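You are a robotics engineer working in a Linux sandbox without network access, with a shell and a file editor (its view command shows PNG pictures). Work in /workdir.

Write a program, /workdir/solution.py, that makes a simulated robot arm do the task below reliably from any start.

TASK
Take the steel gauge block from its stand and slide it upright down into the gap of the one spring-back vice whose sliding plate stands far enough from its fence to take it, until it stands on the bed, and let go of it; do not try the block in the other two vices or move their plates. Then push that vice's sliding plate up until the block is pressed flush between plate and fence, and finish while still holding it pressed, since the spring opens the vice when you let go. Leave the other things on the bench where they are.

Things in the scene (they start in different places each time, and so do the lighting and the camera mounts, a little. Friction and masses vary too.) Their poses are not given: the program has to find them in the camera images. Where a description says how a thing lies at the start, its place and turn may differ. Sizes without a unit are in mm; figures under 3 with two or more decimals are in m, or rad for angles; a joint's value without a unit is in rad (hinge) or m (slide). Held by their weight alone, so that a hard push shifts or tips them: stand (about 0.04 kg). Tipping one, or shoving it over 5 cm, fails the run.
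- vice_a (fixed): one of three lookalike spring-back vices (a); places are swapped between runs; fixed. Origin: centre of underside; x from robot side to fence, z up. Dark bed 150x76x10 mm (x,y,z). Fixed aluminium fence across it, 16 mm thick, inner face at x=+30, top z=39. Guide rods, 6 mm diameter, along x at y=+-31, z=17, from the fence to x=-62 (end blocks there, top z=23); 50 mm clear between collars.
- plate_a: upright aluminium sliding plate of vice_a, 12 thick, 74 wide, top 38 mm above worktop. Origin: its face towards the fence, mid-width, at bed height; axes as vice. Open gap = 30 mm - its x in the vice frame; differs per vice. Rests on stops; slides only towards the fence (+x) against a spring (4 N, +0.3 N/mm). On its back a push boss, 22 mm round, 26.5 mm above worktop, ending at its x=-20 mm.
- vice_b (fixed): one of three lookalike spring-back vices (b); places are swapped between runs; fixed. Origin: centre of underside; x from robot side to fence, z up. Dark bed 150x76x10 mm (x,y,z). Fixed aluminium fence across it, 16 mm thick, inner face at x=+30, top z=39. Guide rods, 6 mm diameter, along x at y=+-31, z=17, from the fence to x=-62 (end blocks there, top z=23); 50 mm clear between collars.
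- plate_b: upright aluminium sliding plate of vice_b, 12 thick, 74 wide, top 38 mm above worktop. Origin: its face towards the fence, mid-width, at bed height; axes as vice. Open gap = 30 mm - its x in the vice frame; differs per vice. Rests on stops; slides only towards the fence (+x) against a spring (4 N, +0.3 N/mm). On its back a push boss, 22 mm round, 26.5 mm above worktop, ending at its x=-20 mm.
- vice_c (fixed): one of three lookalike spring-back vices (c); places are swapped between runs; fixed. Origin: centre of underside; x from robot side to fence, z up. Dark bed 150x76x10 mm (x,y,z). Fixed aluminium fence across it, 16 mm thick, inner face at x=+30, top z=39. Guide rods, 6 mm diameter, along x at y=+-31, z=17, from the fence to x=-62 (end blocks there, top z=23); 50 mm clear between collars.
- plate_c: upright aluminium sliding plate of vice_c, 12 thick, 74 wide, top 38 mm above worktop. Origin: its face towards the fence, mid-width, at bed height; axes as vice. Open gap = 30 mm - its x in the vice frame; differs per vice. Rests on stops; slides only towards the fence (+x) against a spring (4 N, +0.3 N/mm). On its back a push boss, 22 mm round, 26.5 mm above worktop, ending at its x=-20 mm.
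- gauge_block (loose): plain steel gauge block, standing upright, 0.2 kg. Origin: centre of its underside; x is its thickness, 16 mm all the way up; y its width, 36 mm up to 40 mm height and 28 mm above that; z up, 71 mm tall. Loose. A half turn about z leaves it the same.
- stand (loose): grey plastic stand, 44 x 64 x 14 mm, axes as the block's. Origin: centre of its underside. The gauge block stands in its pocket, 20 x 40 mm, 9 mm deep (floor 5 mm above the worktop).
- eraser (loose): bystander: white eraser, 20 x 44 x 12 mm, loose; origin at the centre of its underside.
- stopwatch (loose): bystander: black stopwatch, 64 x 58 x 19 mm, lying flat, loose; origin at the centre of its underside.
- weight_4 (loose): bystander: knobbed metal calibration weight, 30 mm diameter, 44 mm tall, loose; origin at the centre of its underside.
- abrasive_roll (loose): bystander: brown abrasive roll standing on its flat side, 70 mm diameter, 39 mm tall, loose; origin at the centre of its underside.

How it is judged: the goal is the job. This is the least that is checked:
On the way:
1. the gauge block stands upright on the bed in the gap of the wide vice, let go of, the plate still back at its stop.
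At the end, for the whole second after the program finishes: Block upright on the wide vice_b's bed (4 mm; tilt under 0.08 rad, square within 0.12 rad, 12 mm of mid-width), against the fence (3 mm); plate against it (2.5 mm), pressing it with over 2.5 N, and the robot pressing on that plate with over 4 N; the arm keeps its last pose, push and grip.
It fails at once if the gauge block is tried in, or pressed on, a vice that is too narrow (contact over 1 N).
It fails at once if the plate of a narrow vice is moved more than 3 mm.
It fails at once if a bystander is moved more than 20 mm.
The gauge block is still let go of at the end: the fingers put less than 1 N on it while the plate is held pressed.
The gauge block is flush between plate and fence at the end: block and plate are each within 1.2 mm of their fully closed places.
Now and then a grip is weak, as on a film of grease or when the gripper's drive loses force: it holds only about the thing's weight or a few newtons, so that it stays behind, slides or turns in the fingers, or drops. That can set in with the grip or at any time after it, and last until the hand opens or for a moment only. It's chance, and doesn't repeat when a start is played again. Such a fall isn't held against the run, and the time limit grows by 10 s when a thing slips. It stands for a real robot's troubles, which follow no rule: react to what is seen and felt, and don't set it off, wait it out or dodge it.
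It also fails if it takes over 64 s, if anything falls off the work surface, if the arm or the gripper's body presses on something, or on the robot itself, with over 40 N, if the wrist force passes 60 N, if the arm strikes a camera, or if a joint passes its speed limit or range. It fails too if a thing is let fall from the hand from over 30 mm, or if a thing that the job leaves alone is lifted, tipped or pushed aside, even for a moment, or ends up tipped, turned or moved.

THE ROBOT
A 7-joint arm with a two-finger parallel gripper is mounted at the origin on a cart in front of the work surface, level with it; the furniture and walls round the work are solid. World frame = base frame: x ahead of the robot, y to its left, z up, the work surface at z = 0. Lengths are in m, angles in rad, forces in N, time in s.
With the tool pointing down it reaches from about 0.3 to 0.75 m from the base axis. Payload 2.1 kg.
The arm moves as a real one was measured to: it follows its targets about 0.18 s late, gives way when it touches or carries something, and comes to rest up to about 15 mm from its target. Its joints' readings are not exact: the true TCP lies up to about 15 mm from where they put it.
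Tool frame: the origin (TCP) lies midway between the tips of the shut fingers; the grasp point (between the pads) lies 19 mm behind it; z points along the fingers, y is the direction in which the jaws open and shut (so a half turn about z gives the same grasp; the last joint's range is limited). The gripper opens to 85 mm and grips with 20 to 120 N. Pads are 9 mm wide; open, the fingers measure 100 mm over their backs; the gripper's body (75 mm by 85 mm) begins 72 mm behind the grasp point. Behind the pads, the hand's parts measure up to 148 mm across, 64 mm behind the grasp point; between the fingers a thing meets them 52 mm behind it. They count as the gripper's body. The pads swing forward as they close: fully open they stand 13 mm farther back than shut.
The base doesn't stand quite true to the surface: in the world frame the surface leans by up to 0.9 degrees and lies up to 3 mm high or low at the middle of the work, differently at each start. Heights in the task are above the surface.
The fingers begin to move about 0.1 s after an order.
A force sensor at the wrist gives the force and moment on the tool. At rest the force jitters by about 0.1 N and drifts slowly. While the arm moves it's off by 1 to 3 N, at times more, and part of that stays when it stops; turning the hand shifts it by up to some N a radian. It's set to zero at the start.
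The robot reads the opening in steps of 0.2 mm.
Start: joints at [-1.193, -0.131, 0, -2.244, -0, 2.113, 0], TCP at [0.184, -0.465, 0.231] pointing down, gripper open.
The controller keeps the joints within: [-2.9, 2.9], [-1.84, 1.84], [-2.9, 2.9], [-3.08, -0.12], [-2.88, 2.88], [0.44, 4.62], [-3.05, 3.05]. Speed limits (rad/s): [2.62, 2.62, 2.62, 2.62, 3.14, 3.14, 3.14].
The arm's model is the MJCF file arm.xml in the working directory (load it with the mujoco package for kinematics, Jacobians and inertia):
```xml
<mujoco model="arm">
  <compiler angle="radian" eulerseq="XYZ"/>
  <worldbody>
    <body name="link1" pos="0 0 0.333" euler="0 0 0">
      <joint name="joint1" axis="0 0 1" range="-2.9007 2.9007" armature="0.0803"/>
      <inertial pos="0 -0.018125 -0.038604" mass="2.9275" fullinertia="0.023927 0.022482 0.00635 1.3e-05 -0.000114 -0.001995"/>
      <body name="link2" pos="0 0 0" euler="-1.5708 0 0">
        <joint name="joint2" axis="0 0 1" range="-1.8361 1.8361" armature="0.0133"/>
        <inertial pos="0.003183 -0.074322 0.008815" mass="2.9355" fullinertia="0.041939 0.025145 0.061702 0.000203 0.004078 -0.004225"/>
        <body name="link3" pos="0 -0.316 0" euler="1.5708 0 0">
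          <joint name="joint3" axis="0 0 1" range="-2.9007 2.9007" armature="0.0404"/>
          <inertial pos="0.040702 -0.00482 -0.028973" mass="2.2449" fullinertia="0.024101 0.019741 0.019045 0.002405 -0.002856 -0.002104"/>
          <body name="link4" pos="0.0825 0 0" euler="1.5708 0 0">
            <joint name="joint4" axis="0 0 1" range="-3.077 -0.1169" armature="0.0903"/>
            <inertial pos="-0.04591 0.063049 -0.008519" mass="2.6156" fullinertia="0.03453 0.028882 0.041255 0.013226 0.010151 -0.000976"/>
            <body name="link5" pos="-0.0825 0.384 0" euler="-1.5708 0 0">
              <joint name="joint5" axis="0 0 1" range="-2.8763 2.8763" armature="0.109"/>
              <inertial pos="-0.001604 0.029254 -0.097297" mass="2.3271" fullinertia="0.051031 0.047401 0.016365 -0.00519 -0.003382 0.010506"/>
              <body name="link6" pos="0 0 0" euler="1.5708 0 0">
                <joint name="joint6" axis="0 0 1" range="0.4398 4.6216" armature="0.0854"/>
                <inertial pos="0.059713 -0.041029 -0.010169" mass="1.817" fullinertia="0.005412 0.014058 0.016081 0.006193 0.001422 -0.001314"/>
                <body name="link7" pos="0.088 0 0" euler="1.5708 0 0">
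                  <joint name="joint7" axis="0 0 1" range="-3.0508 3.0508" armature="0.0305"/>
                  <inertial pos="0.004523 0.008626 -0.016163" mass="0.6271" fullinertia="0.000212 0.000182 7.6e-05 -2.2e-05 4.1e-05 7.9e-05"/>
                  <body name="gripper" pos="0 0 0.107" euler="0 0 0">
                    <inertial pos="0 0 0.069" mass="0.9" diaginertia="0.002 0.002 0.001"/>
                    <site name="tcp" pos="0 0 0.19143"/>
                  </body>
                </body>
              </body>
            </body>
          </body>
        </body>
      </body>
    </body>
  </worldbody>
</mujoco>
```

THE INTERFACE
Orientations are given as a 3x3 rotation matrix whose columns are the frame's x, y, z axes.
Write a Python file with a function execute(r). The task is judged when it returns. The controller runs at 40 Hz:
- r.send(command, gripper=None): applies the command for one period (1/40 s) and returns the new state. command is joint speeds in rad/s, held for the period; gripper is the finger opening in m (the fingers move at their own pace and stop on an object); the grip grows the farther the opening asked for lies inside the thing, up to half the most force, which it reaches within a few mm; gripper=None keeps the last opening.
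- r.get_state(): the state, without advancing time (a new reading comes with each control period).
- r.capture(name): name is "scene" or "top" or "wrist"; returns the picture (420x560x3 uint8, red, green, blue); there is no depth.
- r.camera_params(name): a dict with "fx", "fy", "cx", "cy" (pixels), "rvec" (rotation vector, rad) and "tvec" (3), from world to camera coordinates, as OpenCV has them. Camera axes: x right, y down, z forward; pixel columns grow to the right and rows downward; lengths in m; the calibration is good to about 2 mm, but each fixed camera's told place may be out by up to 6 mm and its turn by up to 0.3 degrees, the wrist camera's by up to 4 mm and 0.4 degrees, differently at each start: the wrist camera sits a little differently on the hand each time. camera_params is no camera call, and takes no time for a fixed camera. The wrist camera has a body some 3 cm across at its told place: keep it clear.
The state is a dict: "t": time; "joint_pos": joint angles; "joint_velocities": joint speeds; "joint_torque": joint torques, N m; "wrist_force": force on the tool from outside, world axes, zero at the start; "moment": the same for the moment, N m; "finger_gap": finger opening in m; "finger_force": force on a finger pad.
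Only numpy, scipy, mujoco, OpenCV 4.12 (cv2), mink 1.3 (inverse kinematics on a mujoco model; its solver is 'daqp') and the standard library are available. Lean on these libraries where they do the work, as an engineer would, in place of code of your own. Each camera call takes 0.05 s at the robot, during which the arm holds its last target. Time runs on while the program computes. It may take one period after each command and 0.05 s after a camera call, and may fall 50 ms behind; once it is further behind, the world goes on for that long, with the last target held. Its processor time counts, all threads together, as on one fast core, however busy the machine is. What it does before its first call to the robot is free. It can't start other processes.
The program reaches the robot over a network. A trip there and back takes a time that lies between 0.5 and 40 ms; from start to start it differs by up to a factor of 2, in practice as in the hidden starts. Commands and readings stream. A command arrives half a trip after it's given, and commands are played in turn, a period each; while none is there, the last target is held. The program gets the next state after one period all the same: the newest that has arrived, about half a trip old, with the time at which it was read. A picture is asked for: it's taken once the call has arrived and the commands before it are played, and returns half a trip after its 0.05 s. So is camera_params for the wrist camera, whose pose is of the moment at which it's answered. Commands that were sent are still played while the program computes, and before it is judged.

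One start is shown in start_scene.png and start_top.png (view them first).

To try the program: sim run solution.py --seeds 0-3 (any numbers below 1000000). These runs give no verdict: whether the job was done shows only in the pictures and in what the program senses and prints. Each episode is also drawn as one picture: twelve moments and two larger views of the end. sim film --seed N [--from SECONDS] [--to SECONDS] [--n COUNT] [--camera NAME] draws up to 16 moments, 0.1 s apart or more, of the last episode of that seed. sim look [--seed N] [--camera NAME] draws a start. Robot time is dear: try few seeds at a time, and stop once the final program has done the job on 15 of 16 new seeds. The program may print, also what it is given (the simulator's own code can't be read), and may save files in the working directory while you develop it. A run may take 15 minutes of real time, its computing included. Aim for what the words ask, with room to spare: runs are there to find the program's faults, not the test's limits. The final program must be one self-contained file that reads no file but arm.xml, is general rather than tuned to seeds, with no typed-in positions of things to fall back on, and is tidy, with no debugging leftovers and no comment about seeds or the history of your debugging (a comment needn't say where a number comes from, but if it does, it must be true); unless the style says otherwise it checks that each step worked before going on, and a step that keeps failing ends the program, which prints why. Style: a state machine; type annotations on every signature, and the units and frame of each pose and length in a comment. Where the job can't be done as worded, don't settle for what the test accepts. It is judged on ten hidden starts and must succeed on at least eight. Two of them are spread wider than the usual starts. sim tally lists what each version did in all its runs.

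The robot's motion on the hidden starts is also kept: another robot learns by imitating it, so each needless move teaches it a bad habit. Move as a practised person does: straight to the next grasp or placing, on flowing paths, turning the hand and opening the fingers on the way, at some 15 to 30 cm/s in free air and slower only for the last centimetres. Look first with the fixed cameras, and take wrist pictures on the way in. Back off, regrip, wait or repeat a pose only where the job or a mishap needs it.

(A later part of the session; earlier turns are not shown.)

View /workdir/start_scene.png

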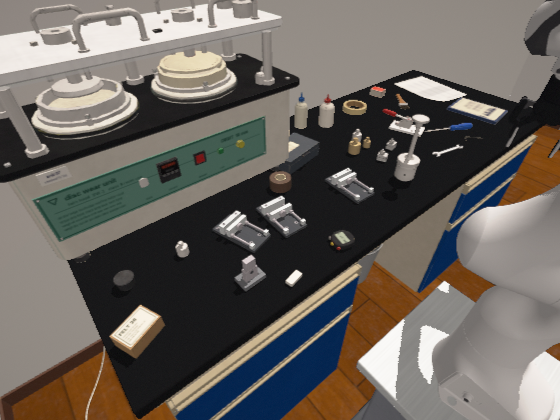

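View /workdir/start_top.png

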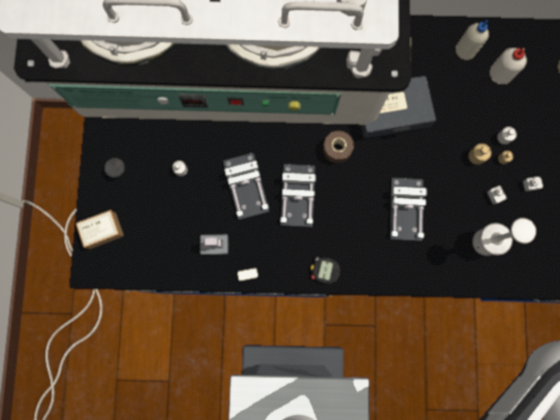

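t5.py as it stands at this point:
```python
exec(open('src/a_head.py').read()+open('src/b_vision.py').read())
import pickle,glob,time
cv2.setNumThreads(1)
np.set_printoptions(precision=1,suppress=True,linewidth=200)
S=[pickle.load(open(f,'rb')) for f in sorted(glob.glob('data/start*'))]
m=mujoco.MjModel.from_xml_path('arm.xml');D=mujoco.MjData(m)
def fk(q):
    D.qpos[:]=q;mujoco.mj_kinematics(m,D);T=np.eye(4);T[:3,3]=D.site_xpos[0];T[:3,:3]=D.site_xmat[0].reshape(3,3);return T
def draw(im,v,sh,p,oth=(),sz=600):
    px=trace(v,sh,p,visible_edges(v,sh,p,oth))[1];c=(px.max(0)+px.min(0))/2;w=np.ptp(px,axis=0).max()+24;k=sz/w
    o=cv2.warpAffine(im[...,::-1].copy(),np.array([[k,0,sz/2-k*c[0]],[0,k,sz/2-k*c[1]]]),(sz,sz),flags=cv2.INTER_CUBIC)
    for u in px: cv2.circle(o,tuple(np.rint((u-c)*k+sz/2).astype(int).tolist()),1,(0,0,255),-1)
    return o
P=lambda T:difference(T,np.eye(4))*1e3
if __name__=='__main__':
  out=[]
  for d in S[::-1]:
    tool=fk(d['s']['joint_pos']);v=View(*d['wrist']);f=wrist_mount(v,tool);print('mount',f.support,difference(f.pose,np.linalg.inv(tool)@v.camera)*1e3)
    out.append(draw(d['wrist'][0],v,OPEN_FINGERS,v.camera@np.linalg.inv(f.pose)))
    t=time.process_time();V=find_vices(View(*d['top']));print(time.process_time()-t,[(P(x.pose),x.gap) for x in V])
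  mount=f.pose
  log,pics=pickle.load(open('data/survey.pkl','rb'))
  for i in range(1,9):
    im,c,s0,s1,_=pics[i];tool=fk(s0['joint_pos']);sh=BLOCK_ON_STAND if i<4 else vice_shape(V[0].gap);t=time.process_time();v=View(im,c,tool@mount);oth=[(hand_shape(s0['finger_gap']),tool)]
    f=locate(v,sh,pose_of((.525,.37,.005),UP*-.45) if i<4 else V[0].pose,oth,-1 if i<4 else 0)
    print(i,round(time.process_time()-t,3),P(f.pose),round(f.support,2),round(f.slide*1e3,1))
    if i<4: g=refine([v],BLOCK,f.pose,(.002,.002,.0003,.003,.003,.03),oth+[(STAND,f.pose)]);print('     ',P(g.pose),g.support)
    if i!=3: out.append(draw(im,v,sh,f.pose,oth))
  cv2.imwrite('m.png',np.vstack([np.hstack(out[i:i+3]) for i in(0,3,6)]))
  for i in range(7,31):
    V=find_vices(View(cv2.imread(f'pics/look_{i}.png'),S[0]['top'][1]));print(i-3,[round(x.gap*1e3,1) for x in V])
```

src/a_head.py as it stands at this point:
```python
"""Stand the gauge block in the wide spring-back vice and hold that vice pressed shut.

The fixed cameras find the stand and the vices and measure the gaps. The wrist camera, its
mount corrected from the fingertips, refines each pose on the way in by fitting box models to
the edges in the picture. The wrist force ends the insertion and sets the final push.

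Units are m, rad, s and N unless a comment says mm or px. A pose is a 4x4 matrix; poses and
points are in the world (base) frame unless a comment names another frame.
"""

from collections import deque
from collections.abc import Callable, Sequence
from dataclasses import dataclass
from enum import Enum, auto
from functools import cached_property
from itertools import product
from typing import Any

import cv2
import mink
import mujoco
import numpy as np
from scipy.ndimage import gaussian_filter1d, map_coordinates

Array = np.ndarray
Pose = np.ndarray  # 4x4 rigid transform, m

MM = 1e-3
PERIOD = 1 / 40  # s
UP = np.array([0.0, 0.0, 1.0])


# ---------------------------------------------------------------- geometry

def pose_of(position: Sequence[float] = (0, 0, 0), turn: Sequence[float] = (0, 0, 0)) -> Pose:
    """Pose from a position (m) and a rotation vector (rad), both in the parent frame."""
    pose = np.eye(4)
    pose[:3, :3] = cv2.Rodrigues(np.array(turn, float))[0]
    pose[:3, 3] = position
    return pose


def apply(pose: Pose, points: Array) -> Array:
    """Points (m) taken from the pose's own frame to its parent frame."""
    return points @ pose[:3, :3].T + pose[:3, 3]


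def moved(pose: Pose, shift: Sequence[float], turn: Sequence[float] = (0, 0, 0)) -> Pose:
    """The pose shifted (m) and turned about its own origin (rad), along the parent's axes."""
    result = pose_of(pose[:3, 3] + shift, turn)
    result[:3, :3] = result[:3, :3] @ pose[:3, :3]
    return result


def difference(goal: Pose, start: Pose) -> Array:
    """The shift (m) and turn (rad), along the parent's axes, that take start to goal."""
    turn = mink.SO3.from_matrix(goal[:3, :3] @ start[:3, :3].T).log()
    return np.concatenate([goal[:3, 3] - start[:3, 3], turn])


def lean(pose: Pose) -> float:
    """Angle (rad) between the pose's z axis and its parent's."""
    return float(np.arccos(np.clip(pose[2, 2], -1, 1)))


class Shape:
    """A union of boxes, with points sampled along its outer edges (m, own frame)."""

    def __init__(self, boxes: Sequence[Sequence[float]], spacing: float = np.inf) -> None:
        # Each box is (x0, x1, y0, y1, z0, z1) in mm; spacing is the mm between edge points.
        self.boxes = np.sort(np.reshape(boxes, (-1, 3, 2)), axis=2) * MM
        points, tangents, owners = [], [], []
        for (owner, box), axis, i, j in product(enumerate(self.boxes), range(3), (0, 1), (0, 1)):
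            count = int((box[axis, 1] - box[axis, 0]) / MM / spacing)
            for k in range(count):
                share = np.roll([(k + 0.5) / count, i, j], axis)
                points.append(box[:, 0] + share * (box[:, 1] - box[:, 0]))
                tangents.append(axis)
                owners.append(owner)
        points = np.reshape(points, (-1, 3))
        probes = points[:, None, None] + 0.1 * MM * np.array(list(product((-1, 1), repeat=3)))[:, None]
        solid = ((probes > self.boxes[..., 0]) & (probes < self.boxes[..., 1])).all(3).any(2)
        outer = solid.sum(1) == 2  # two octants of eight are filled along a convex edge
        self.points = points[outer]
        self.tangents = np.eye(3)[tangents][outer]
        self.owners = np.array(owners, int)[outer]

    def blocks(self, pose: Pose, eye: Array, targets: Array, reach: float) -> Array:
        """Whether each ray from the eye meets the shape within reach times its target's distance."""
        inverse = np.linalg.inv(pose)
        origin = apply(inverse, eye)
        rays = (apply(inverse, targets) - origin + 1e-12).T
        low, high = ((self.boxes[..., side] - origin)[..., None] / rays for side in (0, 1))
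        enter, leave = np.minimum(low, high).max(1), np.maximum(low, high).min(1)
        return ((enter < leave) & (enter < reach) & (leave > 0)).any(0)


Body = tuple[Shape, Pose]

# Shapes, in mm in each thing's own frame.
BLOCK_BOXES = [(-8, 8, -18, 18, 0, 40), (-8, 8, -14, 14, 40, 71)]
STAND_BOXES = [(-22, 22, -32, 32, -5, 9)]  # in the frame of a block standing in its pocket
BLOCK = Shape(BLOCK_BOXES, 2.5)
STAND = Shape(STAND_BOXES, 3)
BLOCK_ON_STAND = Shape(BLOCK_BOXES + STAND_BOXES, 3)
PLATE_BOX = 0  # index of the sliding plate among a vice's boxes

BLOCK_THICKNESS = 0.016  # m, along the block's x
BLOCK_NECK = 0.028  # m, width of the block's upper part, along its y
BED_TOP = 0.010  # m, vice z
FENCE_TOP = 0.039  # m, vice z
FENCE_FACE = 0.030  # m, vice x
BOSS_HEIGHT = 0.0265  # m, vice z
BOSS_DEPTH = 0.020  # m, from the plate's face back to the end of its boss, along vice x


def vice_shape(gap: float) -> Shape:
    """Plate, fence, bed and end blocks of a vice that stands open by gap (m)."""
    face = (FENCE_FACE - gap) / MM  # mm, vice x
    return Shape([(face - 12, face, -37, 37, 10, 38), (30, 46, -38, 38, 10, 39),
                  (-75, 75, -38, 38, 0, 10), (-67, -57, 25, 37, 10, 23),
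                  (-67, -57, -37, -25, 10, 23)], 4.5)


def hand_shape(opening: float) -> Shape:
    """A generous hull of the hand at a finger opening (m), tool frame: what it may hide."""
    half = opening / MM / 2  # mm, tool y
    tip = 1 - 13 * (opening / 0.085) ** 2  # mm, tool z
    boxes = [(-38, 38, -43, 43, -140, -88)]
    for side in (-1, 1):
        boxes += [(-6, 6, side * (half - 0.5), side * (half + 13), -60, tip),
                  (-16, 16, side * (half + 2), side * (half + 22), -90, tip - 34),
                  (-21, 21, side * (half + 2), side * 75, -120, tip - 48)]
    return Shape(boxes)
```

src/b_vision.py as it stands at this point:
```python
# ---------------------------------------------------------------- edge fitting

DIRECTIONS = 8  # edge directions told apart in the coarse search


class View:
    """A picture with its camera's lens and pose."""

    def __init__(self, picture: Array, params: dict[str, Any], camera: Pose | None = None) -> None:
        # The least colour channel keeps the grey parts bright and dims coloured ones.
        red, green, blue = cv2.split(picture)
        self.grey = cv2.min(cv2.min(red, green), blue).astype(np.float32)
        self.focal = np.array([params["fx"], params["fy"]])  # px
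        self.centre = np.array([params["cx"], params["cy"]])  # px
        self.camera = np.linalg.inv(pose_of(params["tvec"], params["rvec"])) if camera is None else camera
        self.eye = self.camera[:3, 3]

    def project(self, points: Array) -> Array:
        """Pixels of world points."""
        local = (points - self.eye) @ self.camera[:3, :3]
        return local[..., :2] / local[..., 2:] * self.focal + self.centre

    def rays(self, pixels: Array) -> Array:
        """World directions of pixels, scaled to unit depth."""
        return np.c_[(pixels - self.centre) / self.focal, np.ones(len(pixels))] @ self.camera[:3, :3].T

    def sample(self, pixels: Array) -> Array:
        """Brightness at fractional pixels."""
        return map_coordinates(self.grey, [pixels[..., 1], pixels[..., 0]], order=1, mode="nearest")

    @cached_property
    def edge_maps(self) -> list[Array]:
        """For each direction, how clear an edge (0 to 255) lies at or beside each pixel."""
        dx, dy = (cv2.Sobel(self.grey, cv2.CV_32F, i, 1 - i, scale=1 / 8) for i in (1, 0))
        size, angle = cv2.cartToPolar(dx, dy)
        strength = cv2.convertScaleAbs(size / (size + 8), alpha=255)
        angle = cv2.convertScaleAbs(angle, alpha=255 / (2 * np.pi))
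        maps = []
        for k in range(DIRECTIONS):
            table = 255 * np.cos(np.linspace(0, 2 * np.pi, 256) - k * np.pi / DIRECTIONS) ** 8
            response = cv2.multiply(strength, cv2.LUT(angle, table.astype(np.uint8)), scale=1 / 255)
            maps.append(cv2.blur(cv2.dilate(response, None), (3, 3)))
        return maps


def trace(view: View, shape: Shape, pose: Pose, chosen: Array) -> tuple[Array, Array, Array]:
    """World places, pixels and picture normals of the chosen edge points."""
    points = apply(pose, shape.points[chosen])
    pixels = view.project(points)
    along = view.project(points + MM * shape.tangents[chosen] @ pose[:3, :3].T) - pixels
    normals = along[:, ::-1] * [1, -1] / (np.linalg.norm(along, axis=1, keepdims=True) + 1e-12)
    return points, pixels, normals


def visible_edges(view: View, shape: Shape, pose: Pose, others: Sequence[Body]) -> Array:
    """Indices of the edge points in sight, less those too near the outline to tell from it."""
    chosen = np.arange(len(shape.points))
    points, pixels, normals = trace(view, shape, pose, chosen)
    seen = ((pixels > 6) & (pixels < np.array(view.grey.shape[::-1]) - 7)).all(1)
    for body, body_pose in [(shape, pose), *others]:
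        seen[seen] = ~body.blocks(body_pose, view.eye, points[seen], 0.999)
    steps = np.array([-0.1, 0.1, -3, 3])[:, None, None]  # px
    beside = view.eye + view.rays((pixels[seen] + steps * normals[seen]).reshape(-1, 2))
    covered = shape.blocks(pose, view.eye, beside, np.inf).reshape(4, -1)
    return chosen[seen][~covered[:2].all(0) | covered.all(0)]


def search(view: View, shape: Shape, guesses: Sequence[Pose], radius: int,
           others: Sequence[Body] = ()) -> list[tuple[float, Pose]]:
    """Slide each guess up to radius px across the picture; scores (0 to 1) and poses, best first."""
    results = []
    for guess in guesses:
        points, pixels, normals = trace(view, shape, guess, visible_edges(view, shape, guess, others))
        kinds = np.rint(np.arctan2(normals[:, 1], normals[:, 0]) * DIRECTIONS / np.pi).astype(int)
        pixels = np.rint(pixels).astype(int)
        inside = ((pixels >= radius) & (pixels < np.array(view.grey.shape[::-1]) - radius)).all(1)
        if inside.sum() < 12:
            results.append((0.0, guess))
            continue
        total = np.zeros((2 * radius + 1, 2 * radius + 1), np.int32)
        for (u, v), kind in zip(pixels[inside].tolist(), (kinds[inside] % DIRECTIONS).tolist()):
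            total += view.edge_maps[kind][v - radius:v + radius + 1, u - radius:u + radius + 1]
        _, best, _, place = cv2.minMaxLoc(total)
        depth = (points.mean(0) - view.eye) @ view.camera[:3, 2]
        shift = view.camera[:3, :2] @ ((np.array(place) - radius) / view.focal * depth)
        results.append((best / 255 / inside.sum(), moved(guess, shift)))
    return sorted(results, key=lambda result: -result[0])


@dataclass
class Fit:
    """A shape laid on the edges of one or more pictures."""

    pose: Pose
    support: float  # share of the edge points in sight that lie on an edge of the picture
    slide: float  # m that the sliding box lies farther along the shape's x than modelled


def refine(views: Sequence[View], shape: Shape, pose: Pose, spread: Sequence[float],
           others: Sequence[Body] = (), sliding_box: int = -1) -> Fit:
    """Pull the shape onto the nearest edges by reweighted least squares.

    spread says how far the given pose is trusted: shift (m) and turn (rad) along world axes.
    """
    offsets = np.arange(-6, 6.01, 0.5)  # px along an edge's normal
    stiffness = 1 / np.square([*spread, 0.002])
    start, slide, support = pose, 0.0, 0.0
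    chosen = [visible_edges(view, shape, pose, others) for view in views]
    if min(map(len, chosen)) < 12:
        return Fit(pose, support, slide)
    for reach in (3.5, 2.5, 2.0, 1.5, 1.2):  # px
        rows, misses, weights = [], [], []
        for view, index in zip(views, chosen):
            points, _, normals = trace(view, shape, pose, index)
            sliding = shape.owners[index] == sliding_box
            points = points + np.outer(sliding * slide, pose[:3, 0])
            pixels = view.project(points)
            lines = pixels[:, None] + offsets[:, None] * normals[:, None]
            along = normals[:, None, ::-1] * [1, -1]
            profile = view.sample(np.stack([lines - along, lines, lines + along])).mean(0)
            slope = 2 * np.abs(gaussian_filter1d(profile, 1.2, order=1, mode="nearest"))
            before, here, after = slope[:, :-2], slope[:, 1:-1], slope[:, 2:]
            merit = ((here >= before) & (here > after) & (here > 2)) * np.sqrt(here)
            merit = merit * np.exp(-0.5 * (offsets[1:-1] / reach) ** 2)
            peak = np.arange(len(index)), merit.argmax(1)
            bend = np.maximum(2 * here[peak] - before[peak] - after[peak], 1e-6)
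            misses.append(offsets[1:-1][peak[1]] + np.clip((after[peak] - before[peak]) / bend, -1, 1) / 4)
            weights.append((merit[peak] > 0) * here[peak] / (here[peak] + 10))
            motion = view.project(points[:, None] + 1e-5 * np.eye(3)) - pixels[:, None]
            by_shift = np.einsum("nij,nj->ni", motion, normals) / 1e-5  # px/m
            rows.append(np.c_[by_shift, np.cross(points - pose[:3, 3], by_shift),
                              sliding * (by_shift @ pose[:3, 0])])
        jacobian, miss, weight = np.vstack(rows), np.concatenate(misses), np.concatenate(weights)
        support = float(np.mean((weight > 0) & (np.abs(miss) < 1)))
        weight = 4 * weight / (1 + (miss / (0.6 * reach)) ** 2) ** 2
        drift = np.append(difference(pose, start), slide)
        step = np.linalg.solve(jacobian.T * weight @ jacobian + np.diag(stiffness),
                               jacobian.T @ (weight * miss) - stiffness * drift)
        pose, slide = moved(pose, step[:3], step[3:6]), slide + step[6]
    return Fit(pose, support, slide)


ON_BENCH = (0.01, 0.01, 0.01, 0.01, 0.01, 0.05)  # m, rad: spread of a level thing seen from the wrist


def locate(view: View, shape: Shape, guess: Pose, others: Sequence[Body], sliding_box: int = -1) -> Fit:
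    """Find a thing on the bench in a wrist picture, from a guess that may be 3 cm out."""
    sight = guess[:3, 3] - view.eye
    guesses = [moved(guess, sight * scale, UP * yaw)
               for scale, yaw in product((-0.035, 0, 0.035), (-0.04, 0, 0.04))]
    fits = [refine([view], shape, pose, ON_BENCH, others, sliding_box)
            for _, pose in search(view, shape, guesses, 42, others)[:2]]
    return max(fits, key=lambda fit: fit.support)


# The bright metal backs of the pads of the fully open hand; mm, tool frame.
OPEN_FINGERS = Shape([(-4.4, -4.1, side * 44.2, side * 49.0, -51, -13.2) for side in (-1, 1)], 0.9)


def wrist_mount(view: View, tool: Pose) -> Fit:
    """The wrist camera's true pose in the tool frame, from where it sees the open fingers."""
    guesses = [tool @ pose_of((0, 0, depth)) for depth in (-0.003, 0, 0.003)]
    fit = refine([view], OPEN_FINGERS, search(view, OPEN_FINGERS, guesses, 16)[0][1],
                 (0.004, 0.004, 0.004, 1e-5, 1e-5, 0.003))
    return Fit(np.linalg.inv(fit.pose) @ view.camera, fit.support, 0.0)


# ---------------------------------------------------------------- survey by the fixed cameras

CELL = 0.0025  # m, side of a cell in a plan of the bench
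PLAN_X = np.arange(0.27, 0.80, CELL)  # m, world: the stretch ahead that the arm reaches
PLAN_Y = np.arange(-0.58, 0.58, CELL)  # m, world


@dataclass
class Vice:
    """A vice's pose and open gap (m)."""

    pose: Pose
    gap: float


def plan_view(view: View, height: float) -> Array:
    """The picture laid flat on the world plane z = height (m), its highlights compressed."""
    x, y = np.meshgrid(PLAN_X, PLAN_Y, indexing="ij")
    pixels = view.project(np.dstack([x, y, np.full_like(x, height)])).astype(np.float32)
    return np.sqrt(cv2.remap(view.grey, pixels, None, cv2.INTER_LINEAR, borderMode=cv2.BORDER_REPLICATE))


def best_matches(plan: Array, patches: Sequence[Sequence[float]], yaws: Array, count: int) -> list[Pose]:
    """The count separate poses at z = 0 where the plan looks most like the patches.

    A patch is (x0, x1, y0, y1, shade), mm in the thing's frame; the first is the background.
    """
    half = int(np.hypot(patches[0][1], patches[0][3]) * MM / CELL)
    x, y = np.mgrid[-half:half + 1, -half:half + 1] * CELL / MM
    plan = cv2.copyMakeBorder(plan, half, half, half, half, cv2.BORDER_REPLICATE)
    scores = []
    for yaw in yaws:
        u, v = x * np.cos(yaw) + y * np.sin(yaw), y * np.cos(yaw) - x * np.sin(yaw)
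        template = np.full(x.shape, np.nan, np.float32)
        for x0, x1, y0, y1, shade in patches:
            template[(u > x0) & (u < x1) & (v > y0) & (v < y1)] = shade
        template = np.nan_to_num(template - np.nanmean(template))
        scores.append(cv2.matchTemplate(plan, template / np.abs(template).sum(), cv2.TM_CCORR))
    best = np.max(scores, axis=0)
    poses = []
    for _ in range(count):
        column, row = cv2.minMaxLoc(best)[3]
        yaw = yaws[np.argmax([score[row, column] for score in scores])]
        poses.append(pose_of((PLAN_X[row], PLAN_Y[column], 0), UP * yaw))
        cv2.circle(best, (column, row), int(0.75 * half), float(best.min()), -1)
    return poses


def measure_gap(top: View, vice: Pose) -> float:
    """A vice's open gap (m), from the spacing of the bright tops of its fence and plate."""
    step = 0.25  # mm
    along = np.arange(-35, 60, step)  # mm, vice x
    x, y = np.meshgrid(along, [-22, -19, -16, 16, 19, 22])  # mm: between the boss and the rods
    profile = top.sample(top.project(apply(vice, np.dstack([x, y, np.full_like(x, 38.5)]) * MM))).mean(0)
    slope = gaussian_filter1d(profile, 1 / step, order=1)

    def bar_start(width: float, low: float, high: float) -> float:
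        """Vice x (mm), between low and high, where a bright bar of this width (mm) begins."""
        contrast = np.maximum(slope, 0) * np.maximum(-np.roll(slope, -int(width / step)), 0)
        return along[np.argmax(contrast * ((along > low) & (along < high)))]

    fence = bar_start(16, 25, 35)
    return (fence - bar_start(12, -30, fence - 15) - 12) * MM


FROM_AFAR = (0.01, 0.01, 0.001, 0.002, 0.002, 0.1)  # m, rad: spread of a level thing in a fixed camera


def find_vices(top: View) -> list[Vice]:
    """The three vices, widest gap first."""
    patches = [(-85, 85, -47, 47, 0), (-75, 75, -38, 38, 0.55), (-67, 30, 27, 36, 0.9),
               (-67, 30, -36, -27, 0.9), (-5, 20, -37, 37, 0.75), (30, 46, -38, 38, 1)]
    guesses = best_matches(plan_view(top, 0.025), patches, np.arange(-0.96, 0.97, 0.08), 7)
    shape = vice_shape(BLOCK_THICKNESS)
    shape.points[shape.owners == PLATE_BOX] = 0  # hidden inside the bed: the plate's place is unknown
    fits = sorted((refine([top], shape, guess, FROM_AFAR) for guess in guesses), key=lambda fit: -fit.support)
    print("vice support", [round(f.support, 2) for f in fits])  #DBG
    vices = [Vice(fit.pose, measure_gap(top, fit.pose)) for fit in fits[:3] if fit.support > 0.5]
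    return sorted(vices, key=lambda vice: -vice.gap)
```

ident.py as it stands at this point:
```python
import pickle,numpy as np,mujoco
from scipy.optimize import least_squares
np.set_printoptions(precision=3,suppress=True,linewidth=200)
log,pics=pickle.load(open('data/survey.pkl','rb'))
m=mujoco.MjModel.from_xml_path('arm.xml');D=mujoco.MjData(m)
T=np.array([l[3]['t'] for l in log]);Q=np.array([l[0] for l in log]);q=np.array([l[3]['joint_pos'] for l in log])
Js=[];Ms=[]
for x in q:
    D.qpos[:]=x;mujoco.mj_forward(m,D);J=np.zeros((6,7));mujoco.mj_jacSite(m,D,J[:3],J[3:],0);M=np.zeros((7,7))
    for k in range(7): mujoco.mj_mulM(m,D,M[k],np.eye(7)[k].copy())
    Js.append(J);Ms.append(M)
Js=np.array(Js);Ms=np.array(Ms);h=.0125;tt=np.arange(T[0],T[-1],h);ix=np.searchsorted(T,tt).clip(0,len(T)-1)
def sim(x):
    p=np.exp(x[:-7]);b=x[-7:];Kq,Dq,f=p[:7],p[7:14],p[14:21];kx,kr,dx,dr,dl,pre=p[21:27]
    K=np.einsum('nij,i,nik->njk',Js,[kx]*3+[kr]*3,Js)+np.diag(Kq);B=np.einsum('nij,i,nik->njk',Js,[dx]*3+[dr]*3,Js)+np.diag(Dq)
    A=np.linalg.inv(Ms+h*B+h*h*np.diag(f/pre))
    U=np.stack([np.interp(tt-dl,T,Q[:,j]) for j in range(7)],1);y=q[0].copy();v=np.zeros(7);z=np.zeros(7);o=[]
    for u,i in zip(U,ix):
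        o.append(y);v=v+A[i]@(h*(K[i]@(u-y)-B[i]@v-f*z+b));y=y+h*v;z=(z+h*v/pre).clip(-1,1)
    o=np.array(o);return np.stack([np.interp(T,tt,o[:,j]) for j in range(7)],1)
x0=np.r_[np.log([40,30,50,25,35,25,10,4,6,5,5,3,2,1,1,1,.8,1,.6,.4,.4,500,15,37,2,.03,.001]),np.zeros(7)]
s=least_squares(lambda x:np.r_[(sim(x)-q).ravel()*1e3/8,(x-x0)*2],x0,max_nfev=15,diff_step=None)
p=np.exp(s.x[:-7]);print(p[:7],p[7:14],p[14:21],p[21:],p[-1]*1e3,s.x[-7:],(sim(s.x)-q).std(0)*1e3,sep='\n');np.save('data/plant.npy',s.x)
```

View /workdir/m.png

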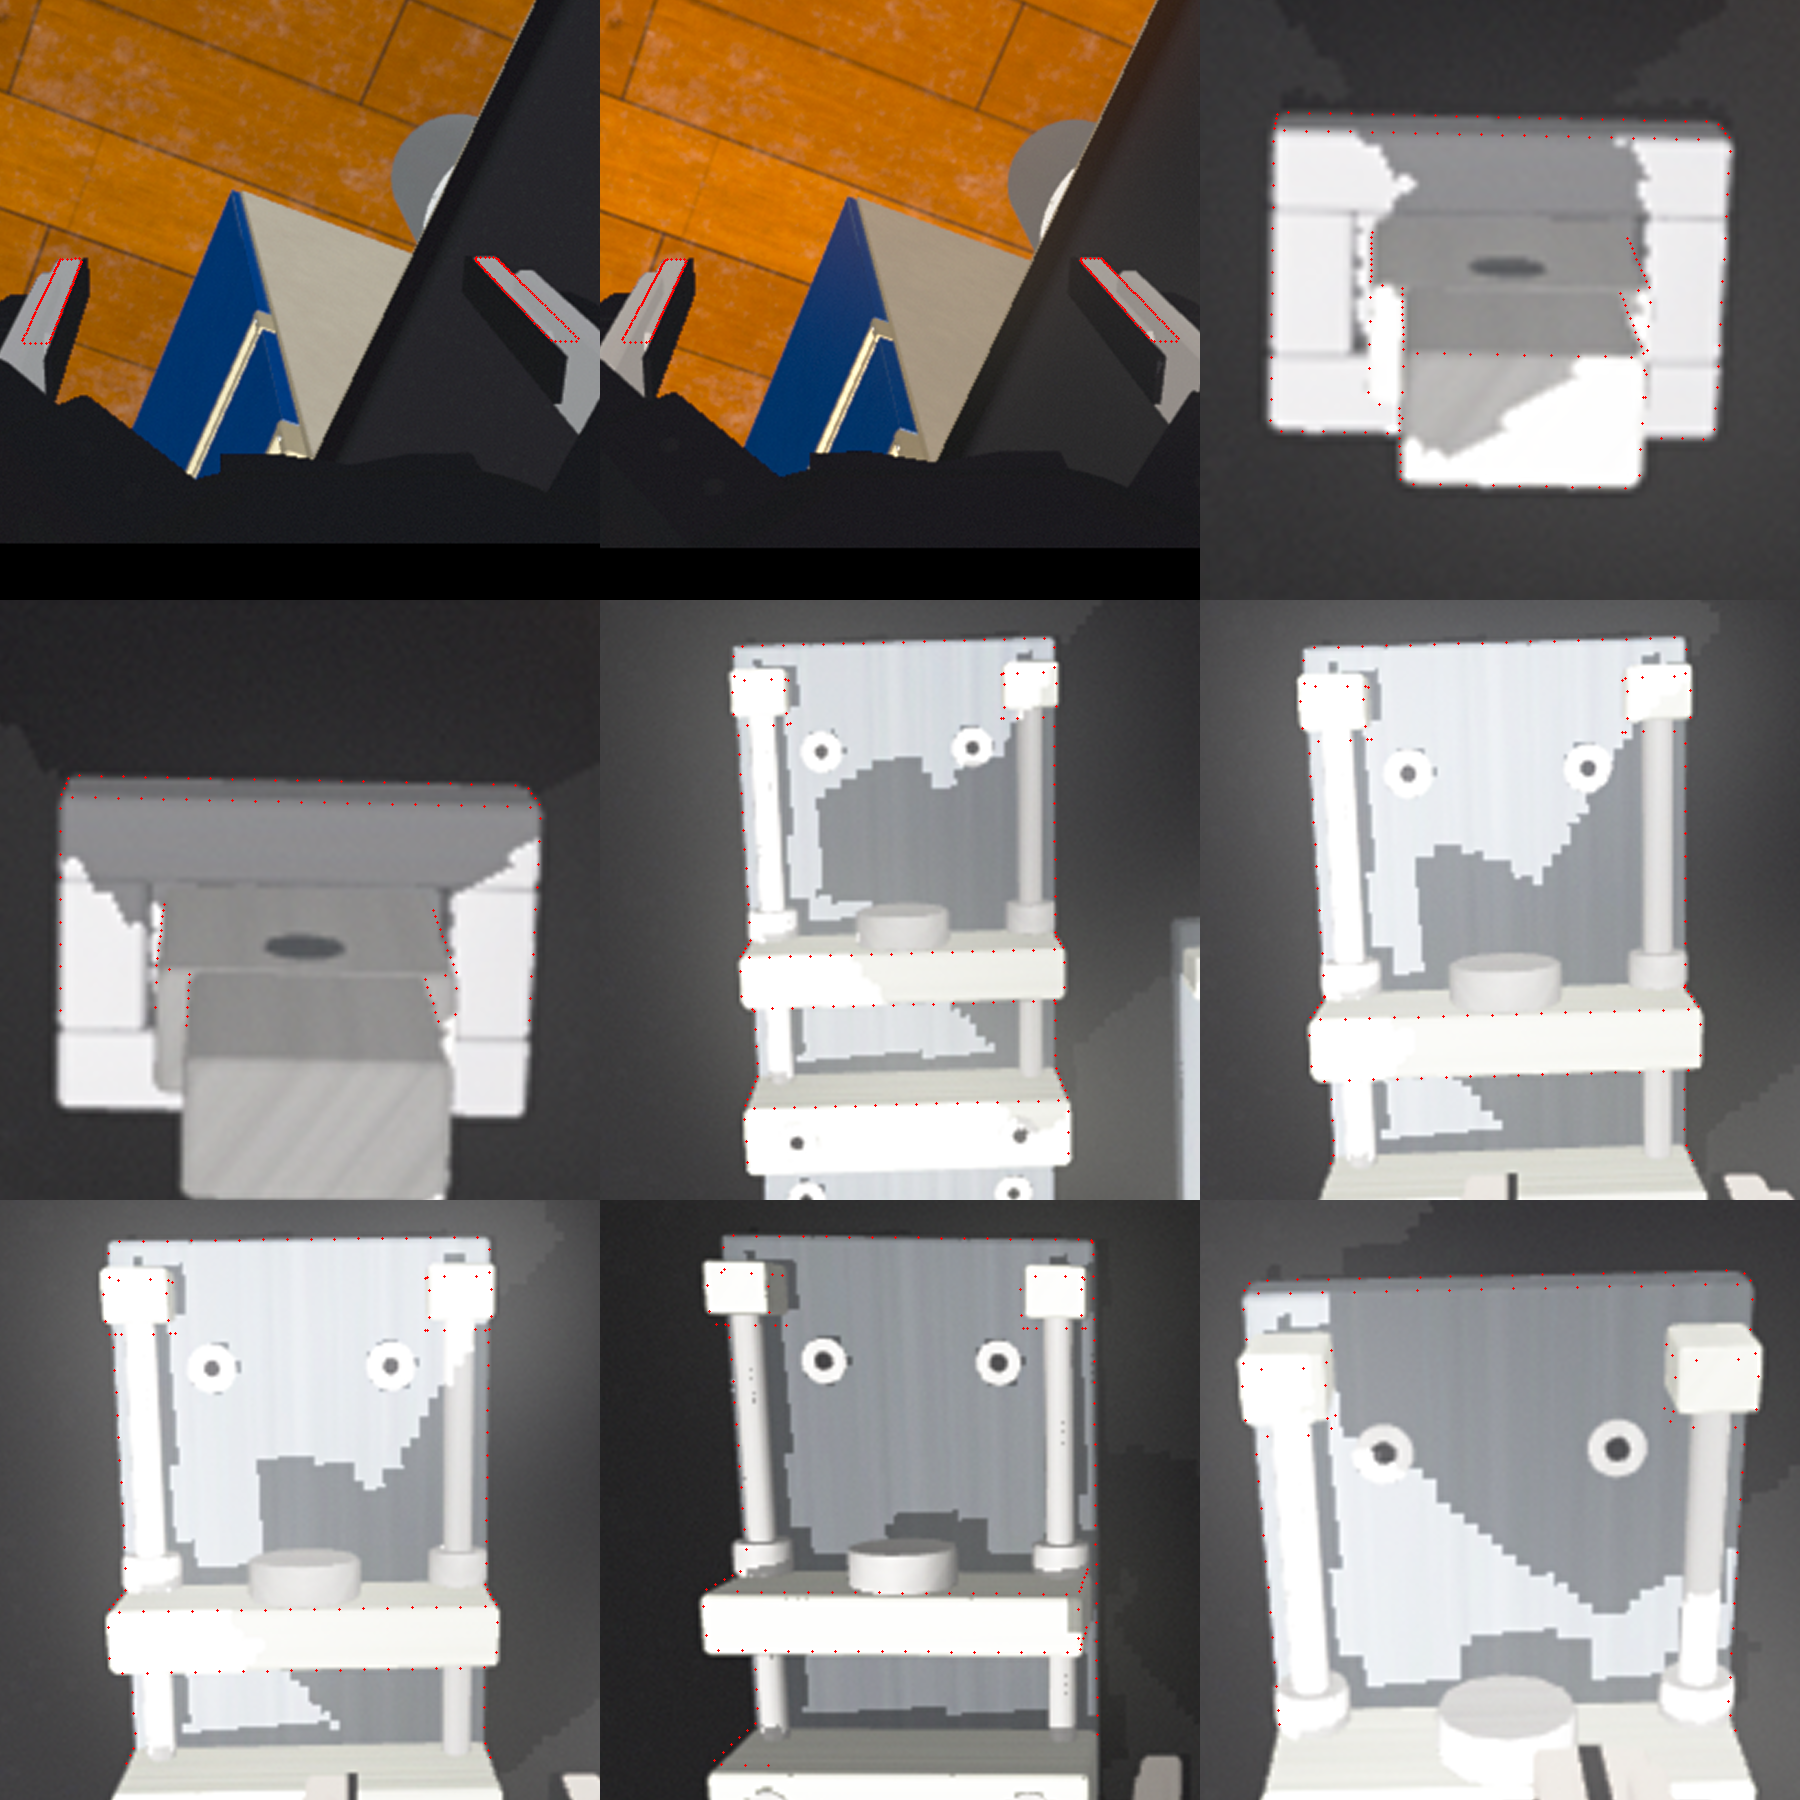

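```bash
cd /workdir; python - <<'E'
import re
p='src/a_head.py';s=open(p).read()
s=s.replace("(-67, -57, 25, 37, 10, 23)","(-70, -60, 25, 37, 10, 23)").replace("(-67, -57, -37, -25, 10, 23)","(-70, -60, -37, -25, 10, 23)")
s=s.replace("(-38, 38, -43, 43, -140, -88)","(-12, 12, -75, 75, -140, -88)").replace("(-16, 16, side","(-9, 9, side").replace("(-21, 21, side","(-10, 10, side")
s=s.replace('"""A generous hull of the hand at a finger opening (m), tool frame: what it may hide."""','"""Tool-frame boxes that cover the hand, at a finger opening (m), in the wrist picture."""')
s=s.replace('''        self.points = points[outer]
        self.tangents = np.eye(3)[tangents][outer]
        self.owners = np.array(owners, int)[outer]
''','''        self.points, self.tangents, self.owners = points, np.eye(3)[tangents], np.array(owners, int)
        self.keep(solid.sum(1) == 2)  # two octants of eight are filled along a convex edge

    def keep(self, wanted: Array) -> None:
        """Drop all edge points but the wanted ones."""
        self.points, self.tangents, self.owners = self.points[wanted], self.tangents[wanted], self.owners[wanted]
''').replace("        outer = solid.sum(1) == 2  # two octants of eight are filled along a convex edge\n","")
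open(p,'w').write(s)
p='src/b_vision.py';s=open(p).read()
s=s.replace("    shape.points[shape.owners == PLATE_BOX] = 0  # hidden inside the bed: the plate's place is unknown","    shape.keep(shape.owners != PLATE_BOX)  # the plate's place is not known yet")
s=s.replace("for side in (-1, 1)], 0.9)\n","for side in (-1, 1)], 0.6)\nOPEN_FINGERS.keep((np.abs(OPEN_FINGERS.points[:, 1]) < 44.3 * MM) | (OPEN_FINGERS.points[:, 2] > -20 * MM))\n")
s=s.replace("# The bright metal backs of the pads of the fully open hand; mm, tool frame.","# The bright metal backs of the fully open pads (mm, tool frame); their tips and inner edges show.")
open(p,'w').write(s)
E
for s in $(seq 4 27); do sim look --seed $s --camera wrist >/dev/null; done; ls pics | wc -l
cat > t6.py <<'E'
from t5 import *
d=S[0];tool=fk(d['s']['joint_pos']);A=[]
for i in range(31,55):
    v=View(cv2.imread(f'pics/look_{i}.png'),d['wrist'][1]);f=wrist_mount(v,tool);A.append(difference(f.pose,np.linalg.inv(tool)@v.camera)*1e3);print(round(f.support,2),A[-1],np.linalg.norm(A[-1][:3]).round(1))
print(np.mean(A,0),np.min(A,0),np.max(A,0))
E
python t6.py
cat > src/d_arm.py <<'E'
# ---------------------------------------------------------------- motion

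LAG = 0.20  # s by which the arm follows its target
TRAVEL_SPEED = 0.29  # m/s
TURN_SPEED = 1.0  # rad/s
POSE_GAIN = 0.8  # share of the pose error that is added to the target
TRIM_RATE = 4.0  # 1/s: how fast a lasting pose error is integrated into the target
TRIM_LIMIT = np.array([0.02, 0.02, 0.02, 0.08, 0.08, 0.08])  # m and rad, world axes
STICTION = np.array([0.005, 0.010, 0.006, 0.014, 0.014, 0.012, 0.018])  # rad of lead that frees each joint
JOINT_SPEED = 1.8  # rad/s at most


@dataclass
class Stroke:
    """A smooth change of the tool's pose. Strokes that overlap in time add up to a flowing path."""

    change: Array  # shift (m) and turn (rad), world axes
    start: float  # s on the path's clock
    duration: float  # s

    def share(self, clock: float) -> float:
        """How much of it is done: raised-cosine speed ramps on either side of a cruise."""
        ramp = min(0.5, self.duration / 2)
        time = min(max(clock - self.start, 0.0), self.duration)

        def run_up(span: float) -> float:
            """Way made in span s from rest, in seconds of cruise."""
            rising = min(max(span, 0.0), ramp)
            return (rising - ramp / np.pi * np.sin(np.pi * rising / ramp)) / 2 + max(span - ramp, 0.0)

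        return (run_up(time) - run_up(time - self.duration + ramp)) / (self.duration - ramp)


class Arm:
    """Plays strokes of the tool through inverse kinematics and trims out sag and stiction."""

    def __init__(self, robot: Any) -> None:
        self.robot = robot
        model = mujoco.MjModel.from_xml_path("arm.xml")
        self.target = mink.Configuration(model)
        self.sensed = mink.Configuration(model)
        self.tool_task = mink.FrameTask("tcp", "site", position_cost=1.0, orientation_cost=0.3)
        self.elbow_task = mink.PostureTask(model, cost=[0, 0, 0.01, 0, 0, 0, 0])
        self.limits = [mink.ConfigurationLimit(model, min_distance_from_limits=0.06)]
        self.state = robot.get_state()
        self.sent = np.array(self.state["joint_pos"])  # rad: the controller's joint target
        self.target.update(self.sent)
        self.elbow_task.set_target(self.sent)
        self.tool = self.read_tool()  # where the joint readings put the tool
        self.base = self.tool  # the path's pose without the strokes still under way
        self.strokes: list[Stroke] = []
        self.clock = 0.0  # s of path played
        self.history = deque([(self.state["t"], self.tool)], maxlen=20)  # robot time and path pose
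        self.forces = deque([np.zeros(3)], maxlen=12)  # N, world axes
        self.trim = np.zeros(6)  # m and rad, world axes
        self.heading = np.zeros(7)  # -1 to 1: the way each joint was last asked to turn
        self.yielding = np.zeros(3)  # unit world direction along which errors go uncorrected, or zero
        self.opening: float | None = None  # m, ordered

    def read_tool(self) -> Pose:
        """The tool's pose by the newest joint readings."""
        self.sensed.update(np.array(self.state["joint_pos"]))
        return self.sensed.get_transform_frame_to_world("tcp", "site").as_matrix()

    def force(self, periods: int = 3) -> Array:
        """The wrist force (N, world axes), averaged over the last periods."""
        return np.mean(list(self.forces)[-periods:], axis=0)

    def path(self, clock: float = np.inf) -> Pose:
        """The path's pose at a time on its clock; by default its end."""
        pose = self.base
        for stroke in self.strokes:
            pose = moved(pose, *np.split(stroke.change * stroke.share(clock), 2))
        return pose

    def remaining(self) -> float:
        """Seconds of path left."""
        return max((stroke.start + stroke.duration - self.clock for stroke in self.strokes), default=0.0)

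    def move(self, goal: Pose, speed: float = TRAVEL_SPEED, overlap: float = 0.0) -> None:
        """Extend the path to the goal at speed (m/s), beginning overlap s before its present end."""
        change = difference(goal, self.path())
        cruise = max(np.linalg.norm(change[:3]) / speed, np.linalg.norm(change[3:]) / TURN_SPEED, 0.25)
        start = self.clock + max(self.remaining() - overlap, 0.0)
        self.strokes.append(Stroke(change, start, cruise + min(cruise, 0.5)))

    def correct(self, goal: Pose, duration: float = 0.4) -> None:
        """Bend the path at once, over duration s, so that it ends at the goal."""
        self.strokes.append(Stroke(difference(goal, self.path()), self.clock, duration))

    def halt(self) -> None:
        """Drop the rest of the path."""
        self.base, self.strokes = self.path(self.clock), []

    def nudge(self, shift: Array) -> None:
        """Shift the whole path by one period's step (m, world axes)."""
        self.base = moved(self.base, shift)

    def expected(self) -> Pose:
        """Where the lagging arm should have been at the newest reading."""
        times, poses = zip(*self.history)
        place = np.interp(self.state["t"] - LAG, times, np.arange(len(times)))
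        earlier, later = poses[int(place)], poses[int(np.ceil(place))]
        return moved(earlier, *np.split(difference(later, earlier) * (place % 1), 2))

    def step(self) -> None:
        """Play one control period."""
        self.clock += PERIOD
        if self.remaining() <= 0:
            self.halt()
        wanted = self.path(self.clock)
        error = difference(self.expected(), self.tool)
        error[:3] -= self.yielding * (self.yielding @ error[:3])
        self.trim = np.clip(self.trim + TRIM_RATE * PERIOD * error, -TRIM_LIMIT, TRIM_LIMIT)
        aim = moved(wanted, *np.split(self.trim + POSE_GAIN * error, 2))
        self.tool_task.set_target(mink.SE3.from_matrix(aim))
        for _ in range(2):
            tasks = [self.tool_task, self.elbow_task]
            velocity = mink.solve_ik(self.target, tasks, PERIOD, "daqp", damping=1e-4, limits=self.limits)
            self.target.integrate_inplace(velocity, PERIOD)
        advance = (difference(wanted, self.history[-1][1]).reshape(2, 3) @ wanted[:3, :3]).ravel()  # tool axes
        turning = np.linalg.lstsq(self.target.get_frame_jacobian("tcp", "site") * (np.arange(7) != 2), advance)[0]
        self.heading = np.clip(self.heading + np.clip(turning / 0.0015, -0.3, 0.3), -1, 1)
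        speeds = (self.target.q + STICTION * self.heading - self.sent) / PERIOD
        speeds /= max(1.0, np.abs(speeds).max() / JOINT_SPEED)
        self.sent += speeds * PERIOD
        self.state = self.robot.send(speeds, self.opening)
        self.tool = self.read_tool()
        self.history.append((self.state["t"], wanted))
        self.forces.append(np.array(self.state["wrist_force"]))

    def play(self, early: float = 0.0, until: Callable[[], bool] | None = None) -> bool:
        """Play the path up to early s before its end (negative: past it); True if until stopped it."""
        for _ in range(round((self.remaining() - early) / PERIOD)):
            self.step()
            if until is not None and until():
                return True
        return False

    def arrived(self, tolerance: float) -> bool:
        """Whether the tool is within tolerance (m) of the path's end."""
        return bool(np.linalg.norm(self.path()[:3, 3] - self.tool[:3, 3]) < tolerance)


E
cat > t7.py <<'E'
exec(open('src/a_head.py').read()+open('src/d_arm.py').read())
np.set_printoptions(precision=1,suppress=True,linewidth=200)
class Fake:
    def __init__(s,dl):
        x=np.load('data/plant.npy');s.p=np.exp(x[:-7]);s.b=x[-7:];s.m=mujoco.MjModel.from_xml_path('arm.xml');s.D=mujoco.MjData(s.m)
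        s.q=np.array([-1.193,-.131,0,-2.244,0,2.113,0]);s.u=s.q.copy();s.v=np.zeros(7);s.z=np.zeros(7);s.t=0;s.U=deque([s.u]*dl,maxlen=dl)
    def get_state(s): return dict(t=s.t,joint_pos=s.q+np.random.randn(7)*3e-5,wrist_force=np.zeros(3))
    def send(s,c,g=None):
        p=s.p;h=.0125;s.D.qpos[:]=s.q;mujoco.mj_forward(s.m,s.D);J=np.zeros((6,7));mujoco.mj_jacSite(s.m,s.D,J[:3],J[3:],0);M=np.zeros((7,7))
        for k in range(7): mujoco.mj_mulM(s.m,s.D,M[k],np.eye(7)[k].copy())
        K=J.T*np.repeat(p[21:23],3)@J+np.diag(p[:7]);B=J.T*np.repeat(p[23:25],3)@J+np.diag(p[7:14]);f=p[14:21]
        for _ in range(2):
            s.u=s.u+c*h;s.U.append(s.u);s.v=s.v+np.linalg.solve(M+h*B+h*h*np.diag(f/p[26]),h*(K@(s.U[0]-s.q)-B@s.v-f*s.z+s.b));s.q=s.q+h*s.v;s.z=(s.z+h*s.v/p[26]).clip(-1,1)
        s.t+=.025;return s.get_state()
S0=STICTION.copy()
def T(p,y): return pose_of(p,UP*y)@pose_of(turn=(np.pi,0,0))
for dl in(3,6):
 for POSE_GAIN,TRIM_RATE,k,LAG in[(0,0,0,.2),(.8,4,0,.2),(.8,4,1,.2),(.8,4,1.4,.2),(1.2,6,1,.2),(1.2,6,.5,.2),(1.6,8,1,.2),(1.2,6,1,.22),(1.2,6,1,.18)]:
    STICTION=S0*k;a=Arm(Fake(dl));o=[]
    for p,y in(((.52,.37,.125),-.4),((.5,-.15,.11),0),((.42,.25,.125),.5),((.6,.05,.11),-.4)):
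        a.move(T(p,y));a.play(0);a.correct(moved(a.path(),(.008,-.012,0)));a.move(moved(a.path(),(0,0,-.06)),.08,.2);E=[]
        a.play(-.3,lambda:E.append(difference(a.tool,a.path())*1e3));E=np.array(E);k2=E[:,2]<40;o+=[np.linalg.norm(E[k2,:2],axis=1).max(),np.abs(E[k2,3:]).max(),E[-1,2]]
        a.move(moved(a.path(),(0,0,.06)))
    print(dl,POSE_GAIN,TRIM_RATE,k,LAG,np.reshape(o,(4,3)).T.ravel())
E
python t7.py
```

```text
55
0.95 [ 0.6  0.4 -1.  -0.   0.   3.1] 1.2
0.95 [ 2.5  1.6  0.4  0.  -0.  -2.3] 3.1
0.95 [-0.5  1.6  4.8 -0.  -0.   2.3] 5.1
0.96 [-0.4 -0.7  3.4 -0.  -0.   2.3] 3.5
0.96 [-1.3 -0.6  3.   0.  -0.  -3.7] 3.3
0.94 [-0.2  2.2  2.9  0.   0.  -0.7] 3.7
0.95 [-2.6 -2.2 -0.1 -0.   0.   2.7] 3.4
0.96 [-3.3  1.9  0.7  0.   0.  -2.3] 3.9
0.94 [ 0.9  0.3  4.5  0.  -0.  -1.3] 4.6
0.96 [-0.3  2.8  3.8  0.   0.  -2.7] 4.7
0.94 [-2.   1.5  2.6  0.   0.  -0.3] 3.6
0.96 [ 0.2 -3.   4.9  0.  -0.  -0.9] 5.7
0.96 [-2.4  0.   4.5  0.  -0.  -2.3] 5.1
0.96 [ 2.   0.3  4.7  0.  -0.  -5.8] 5.1
0.94 [-2.7  1.4  4.7  0.  -0.  -3.3] 5.5
0.96 [-1.3 -1.3  1.7  0.   0.  -4. ] 2.5
0.95 [-0.2  0.6  3.7 -0.  -0.   0.8] 3.8
0.95 [ 1.   0.7  3.5 -0.   0.   0.1] 3.7
0.95 [-1.6  0.8  0.7 -0.   0.   2.7] 2.0
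0.94 [-1.3  1.2  5.5  0.  -0.  -2.6] 5.8
0.95 [ 2.8 -2.8  0.9 -0.   0.   3.3] 4.1
0.94 [-2.1 -2.2  2.2 -0.   0.   3.3] 3.7
0.94 [-3.4 -0.1  3.   0.  -0.  -3.2] 4.6
0.96 [ 0.   2.8  0.8 -0.   0.   1. ] 2.9
[-0.6  0.3  2.7  0.   0.  -0.6] [-3.4 -3.  -1.  -0.  -0.  -5.8] [2.8 2.8 5.5 0.  0.  3.3]
3 0 0 0 0.2 [ 5.5  4.7  5.2  6.5 10.3 25.1  9.7  7.9  1.6  1.7  1.9  1.6]
3 0.8 4 0 0.2 [0.8 2.7 2.5 2.9 6.3 3.5 5.1 8.7 0.8 0.4 0.7 0.7]
3 0.8 4 1 0.2 [1.7 3.3 1.1 5.3 6.6 7.2 5.6 8.9 0.7 0.7 0.4 0.2]
3 0.8 4 1.4 0.2 [ 2.7  4.8  2.3  3.8  7.9 10.8  6.7 10.9  0.7  0.5  0.4  0.4]
3 1.2 6 1 0.2 [1.8 1.5 1.2 4.  4.7 4.2 2.4 4.2 0.1 0.6 0.1 0.3]
3 1.2 6 0.5 0.2 [1.5 2.1 1.  2.6 4.1 4.  4.5 3.4 0.4 0.4 0.1 0.7]
3 1.6 8 1 0.2 [ 1.9  1.9  2.   3.2  4.5  5.   3.9  2.6 -0.2 -0.5 -0.1  0.4]
3 1.2 6 1 0.22 [1.6 1.4 1.1 4.4 5.1 4.4 2.7 3.8 0.1 0.7 0.2 0.6]
3 1.2 6 1 0.18 [ 2.   1.5  1.4  3.8  4.4  4.4  2.7  4.4  0.1  0.3 -0.   0.1]
6 0 0 0 0.2 [ 5.6  4.8  5.4  6.5 10.4 25.2  9.8  8.1  1.5  1.7  1.8  1.5]
6 0.8 4 0 0.2 [ 2.4  3.   2.2  3.   4.2  5.1  4.9  6.4  0.4 -0.6 -0.1 -0.4]
6 0.8 4 1 0.2 [ 2.7  3.9  1.9  2.5  6.1 10.2  7.1  9.3 -0.4 -0.7 -0.4 -0.2]
6 0.8 4 1.4 0.2 [ 3.   5.5  3.   4.3  7.1 13.6  8.1 12.5 -1.  -1.  -0.5 -0.8]
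6 1.2 6 1 0.2 [ 2.3  2.2  2.5  5.8  5.6  9.1  5.5 14.3 -0.1 -1.  -0.4 -0.4]
6 1.2 6 0.5 0.2 [ 2.4  3.1  1.8  4.7  5.1  7.2  4.9  6.  -0.2  0.1 -1.7 -0.2]
6 1.6 8 1 0.2 [ 9.7 37.8 24.3 35.2 16.7 53.9 42.6 72.6 -3.2 -0.  -1.9  1.2]
6 1.2 6 1 0.22 [ 2.6  2.1  2.8  5.9  5.8  5.3  6.  12.8  0.3 -0.2 -0.3  0.8]
6 1.2 6 1 0.18 [ 1.9  2.2  2.1  6.8  5.7  8.5  5.2 14.7 -0.4 -1.5 -0.3 -1.3]
```

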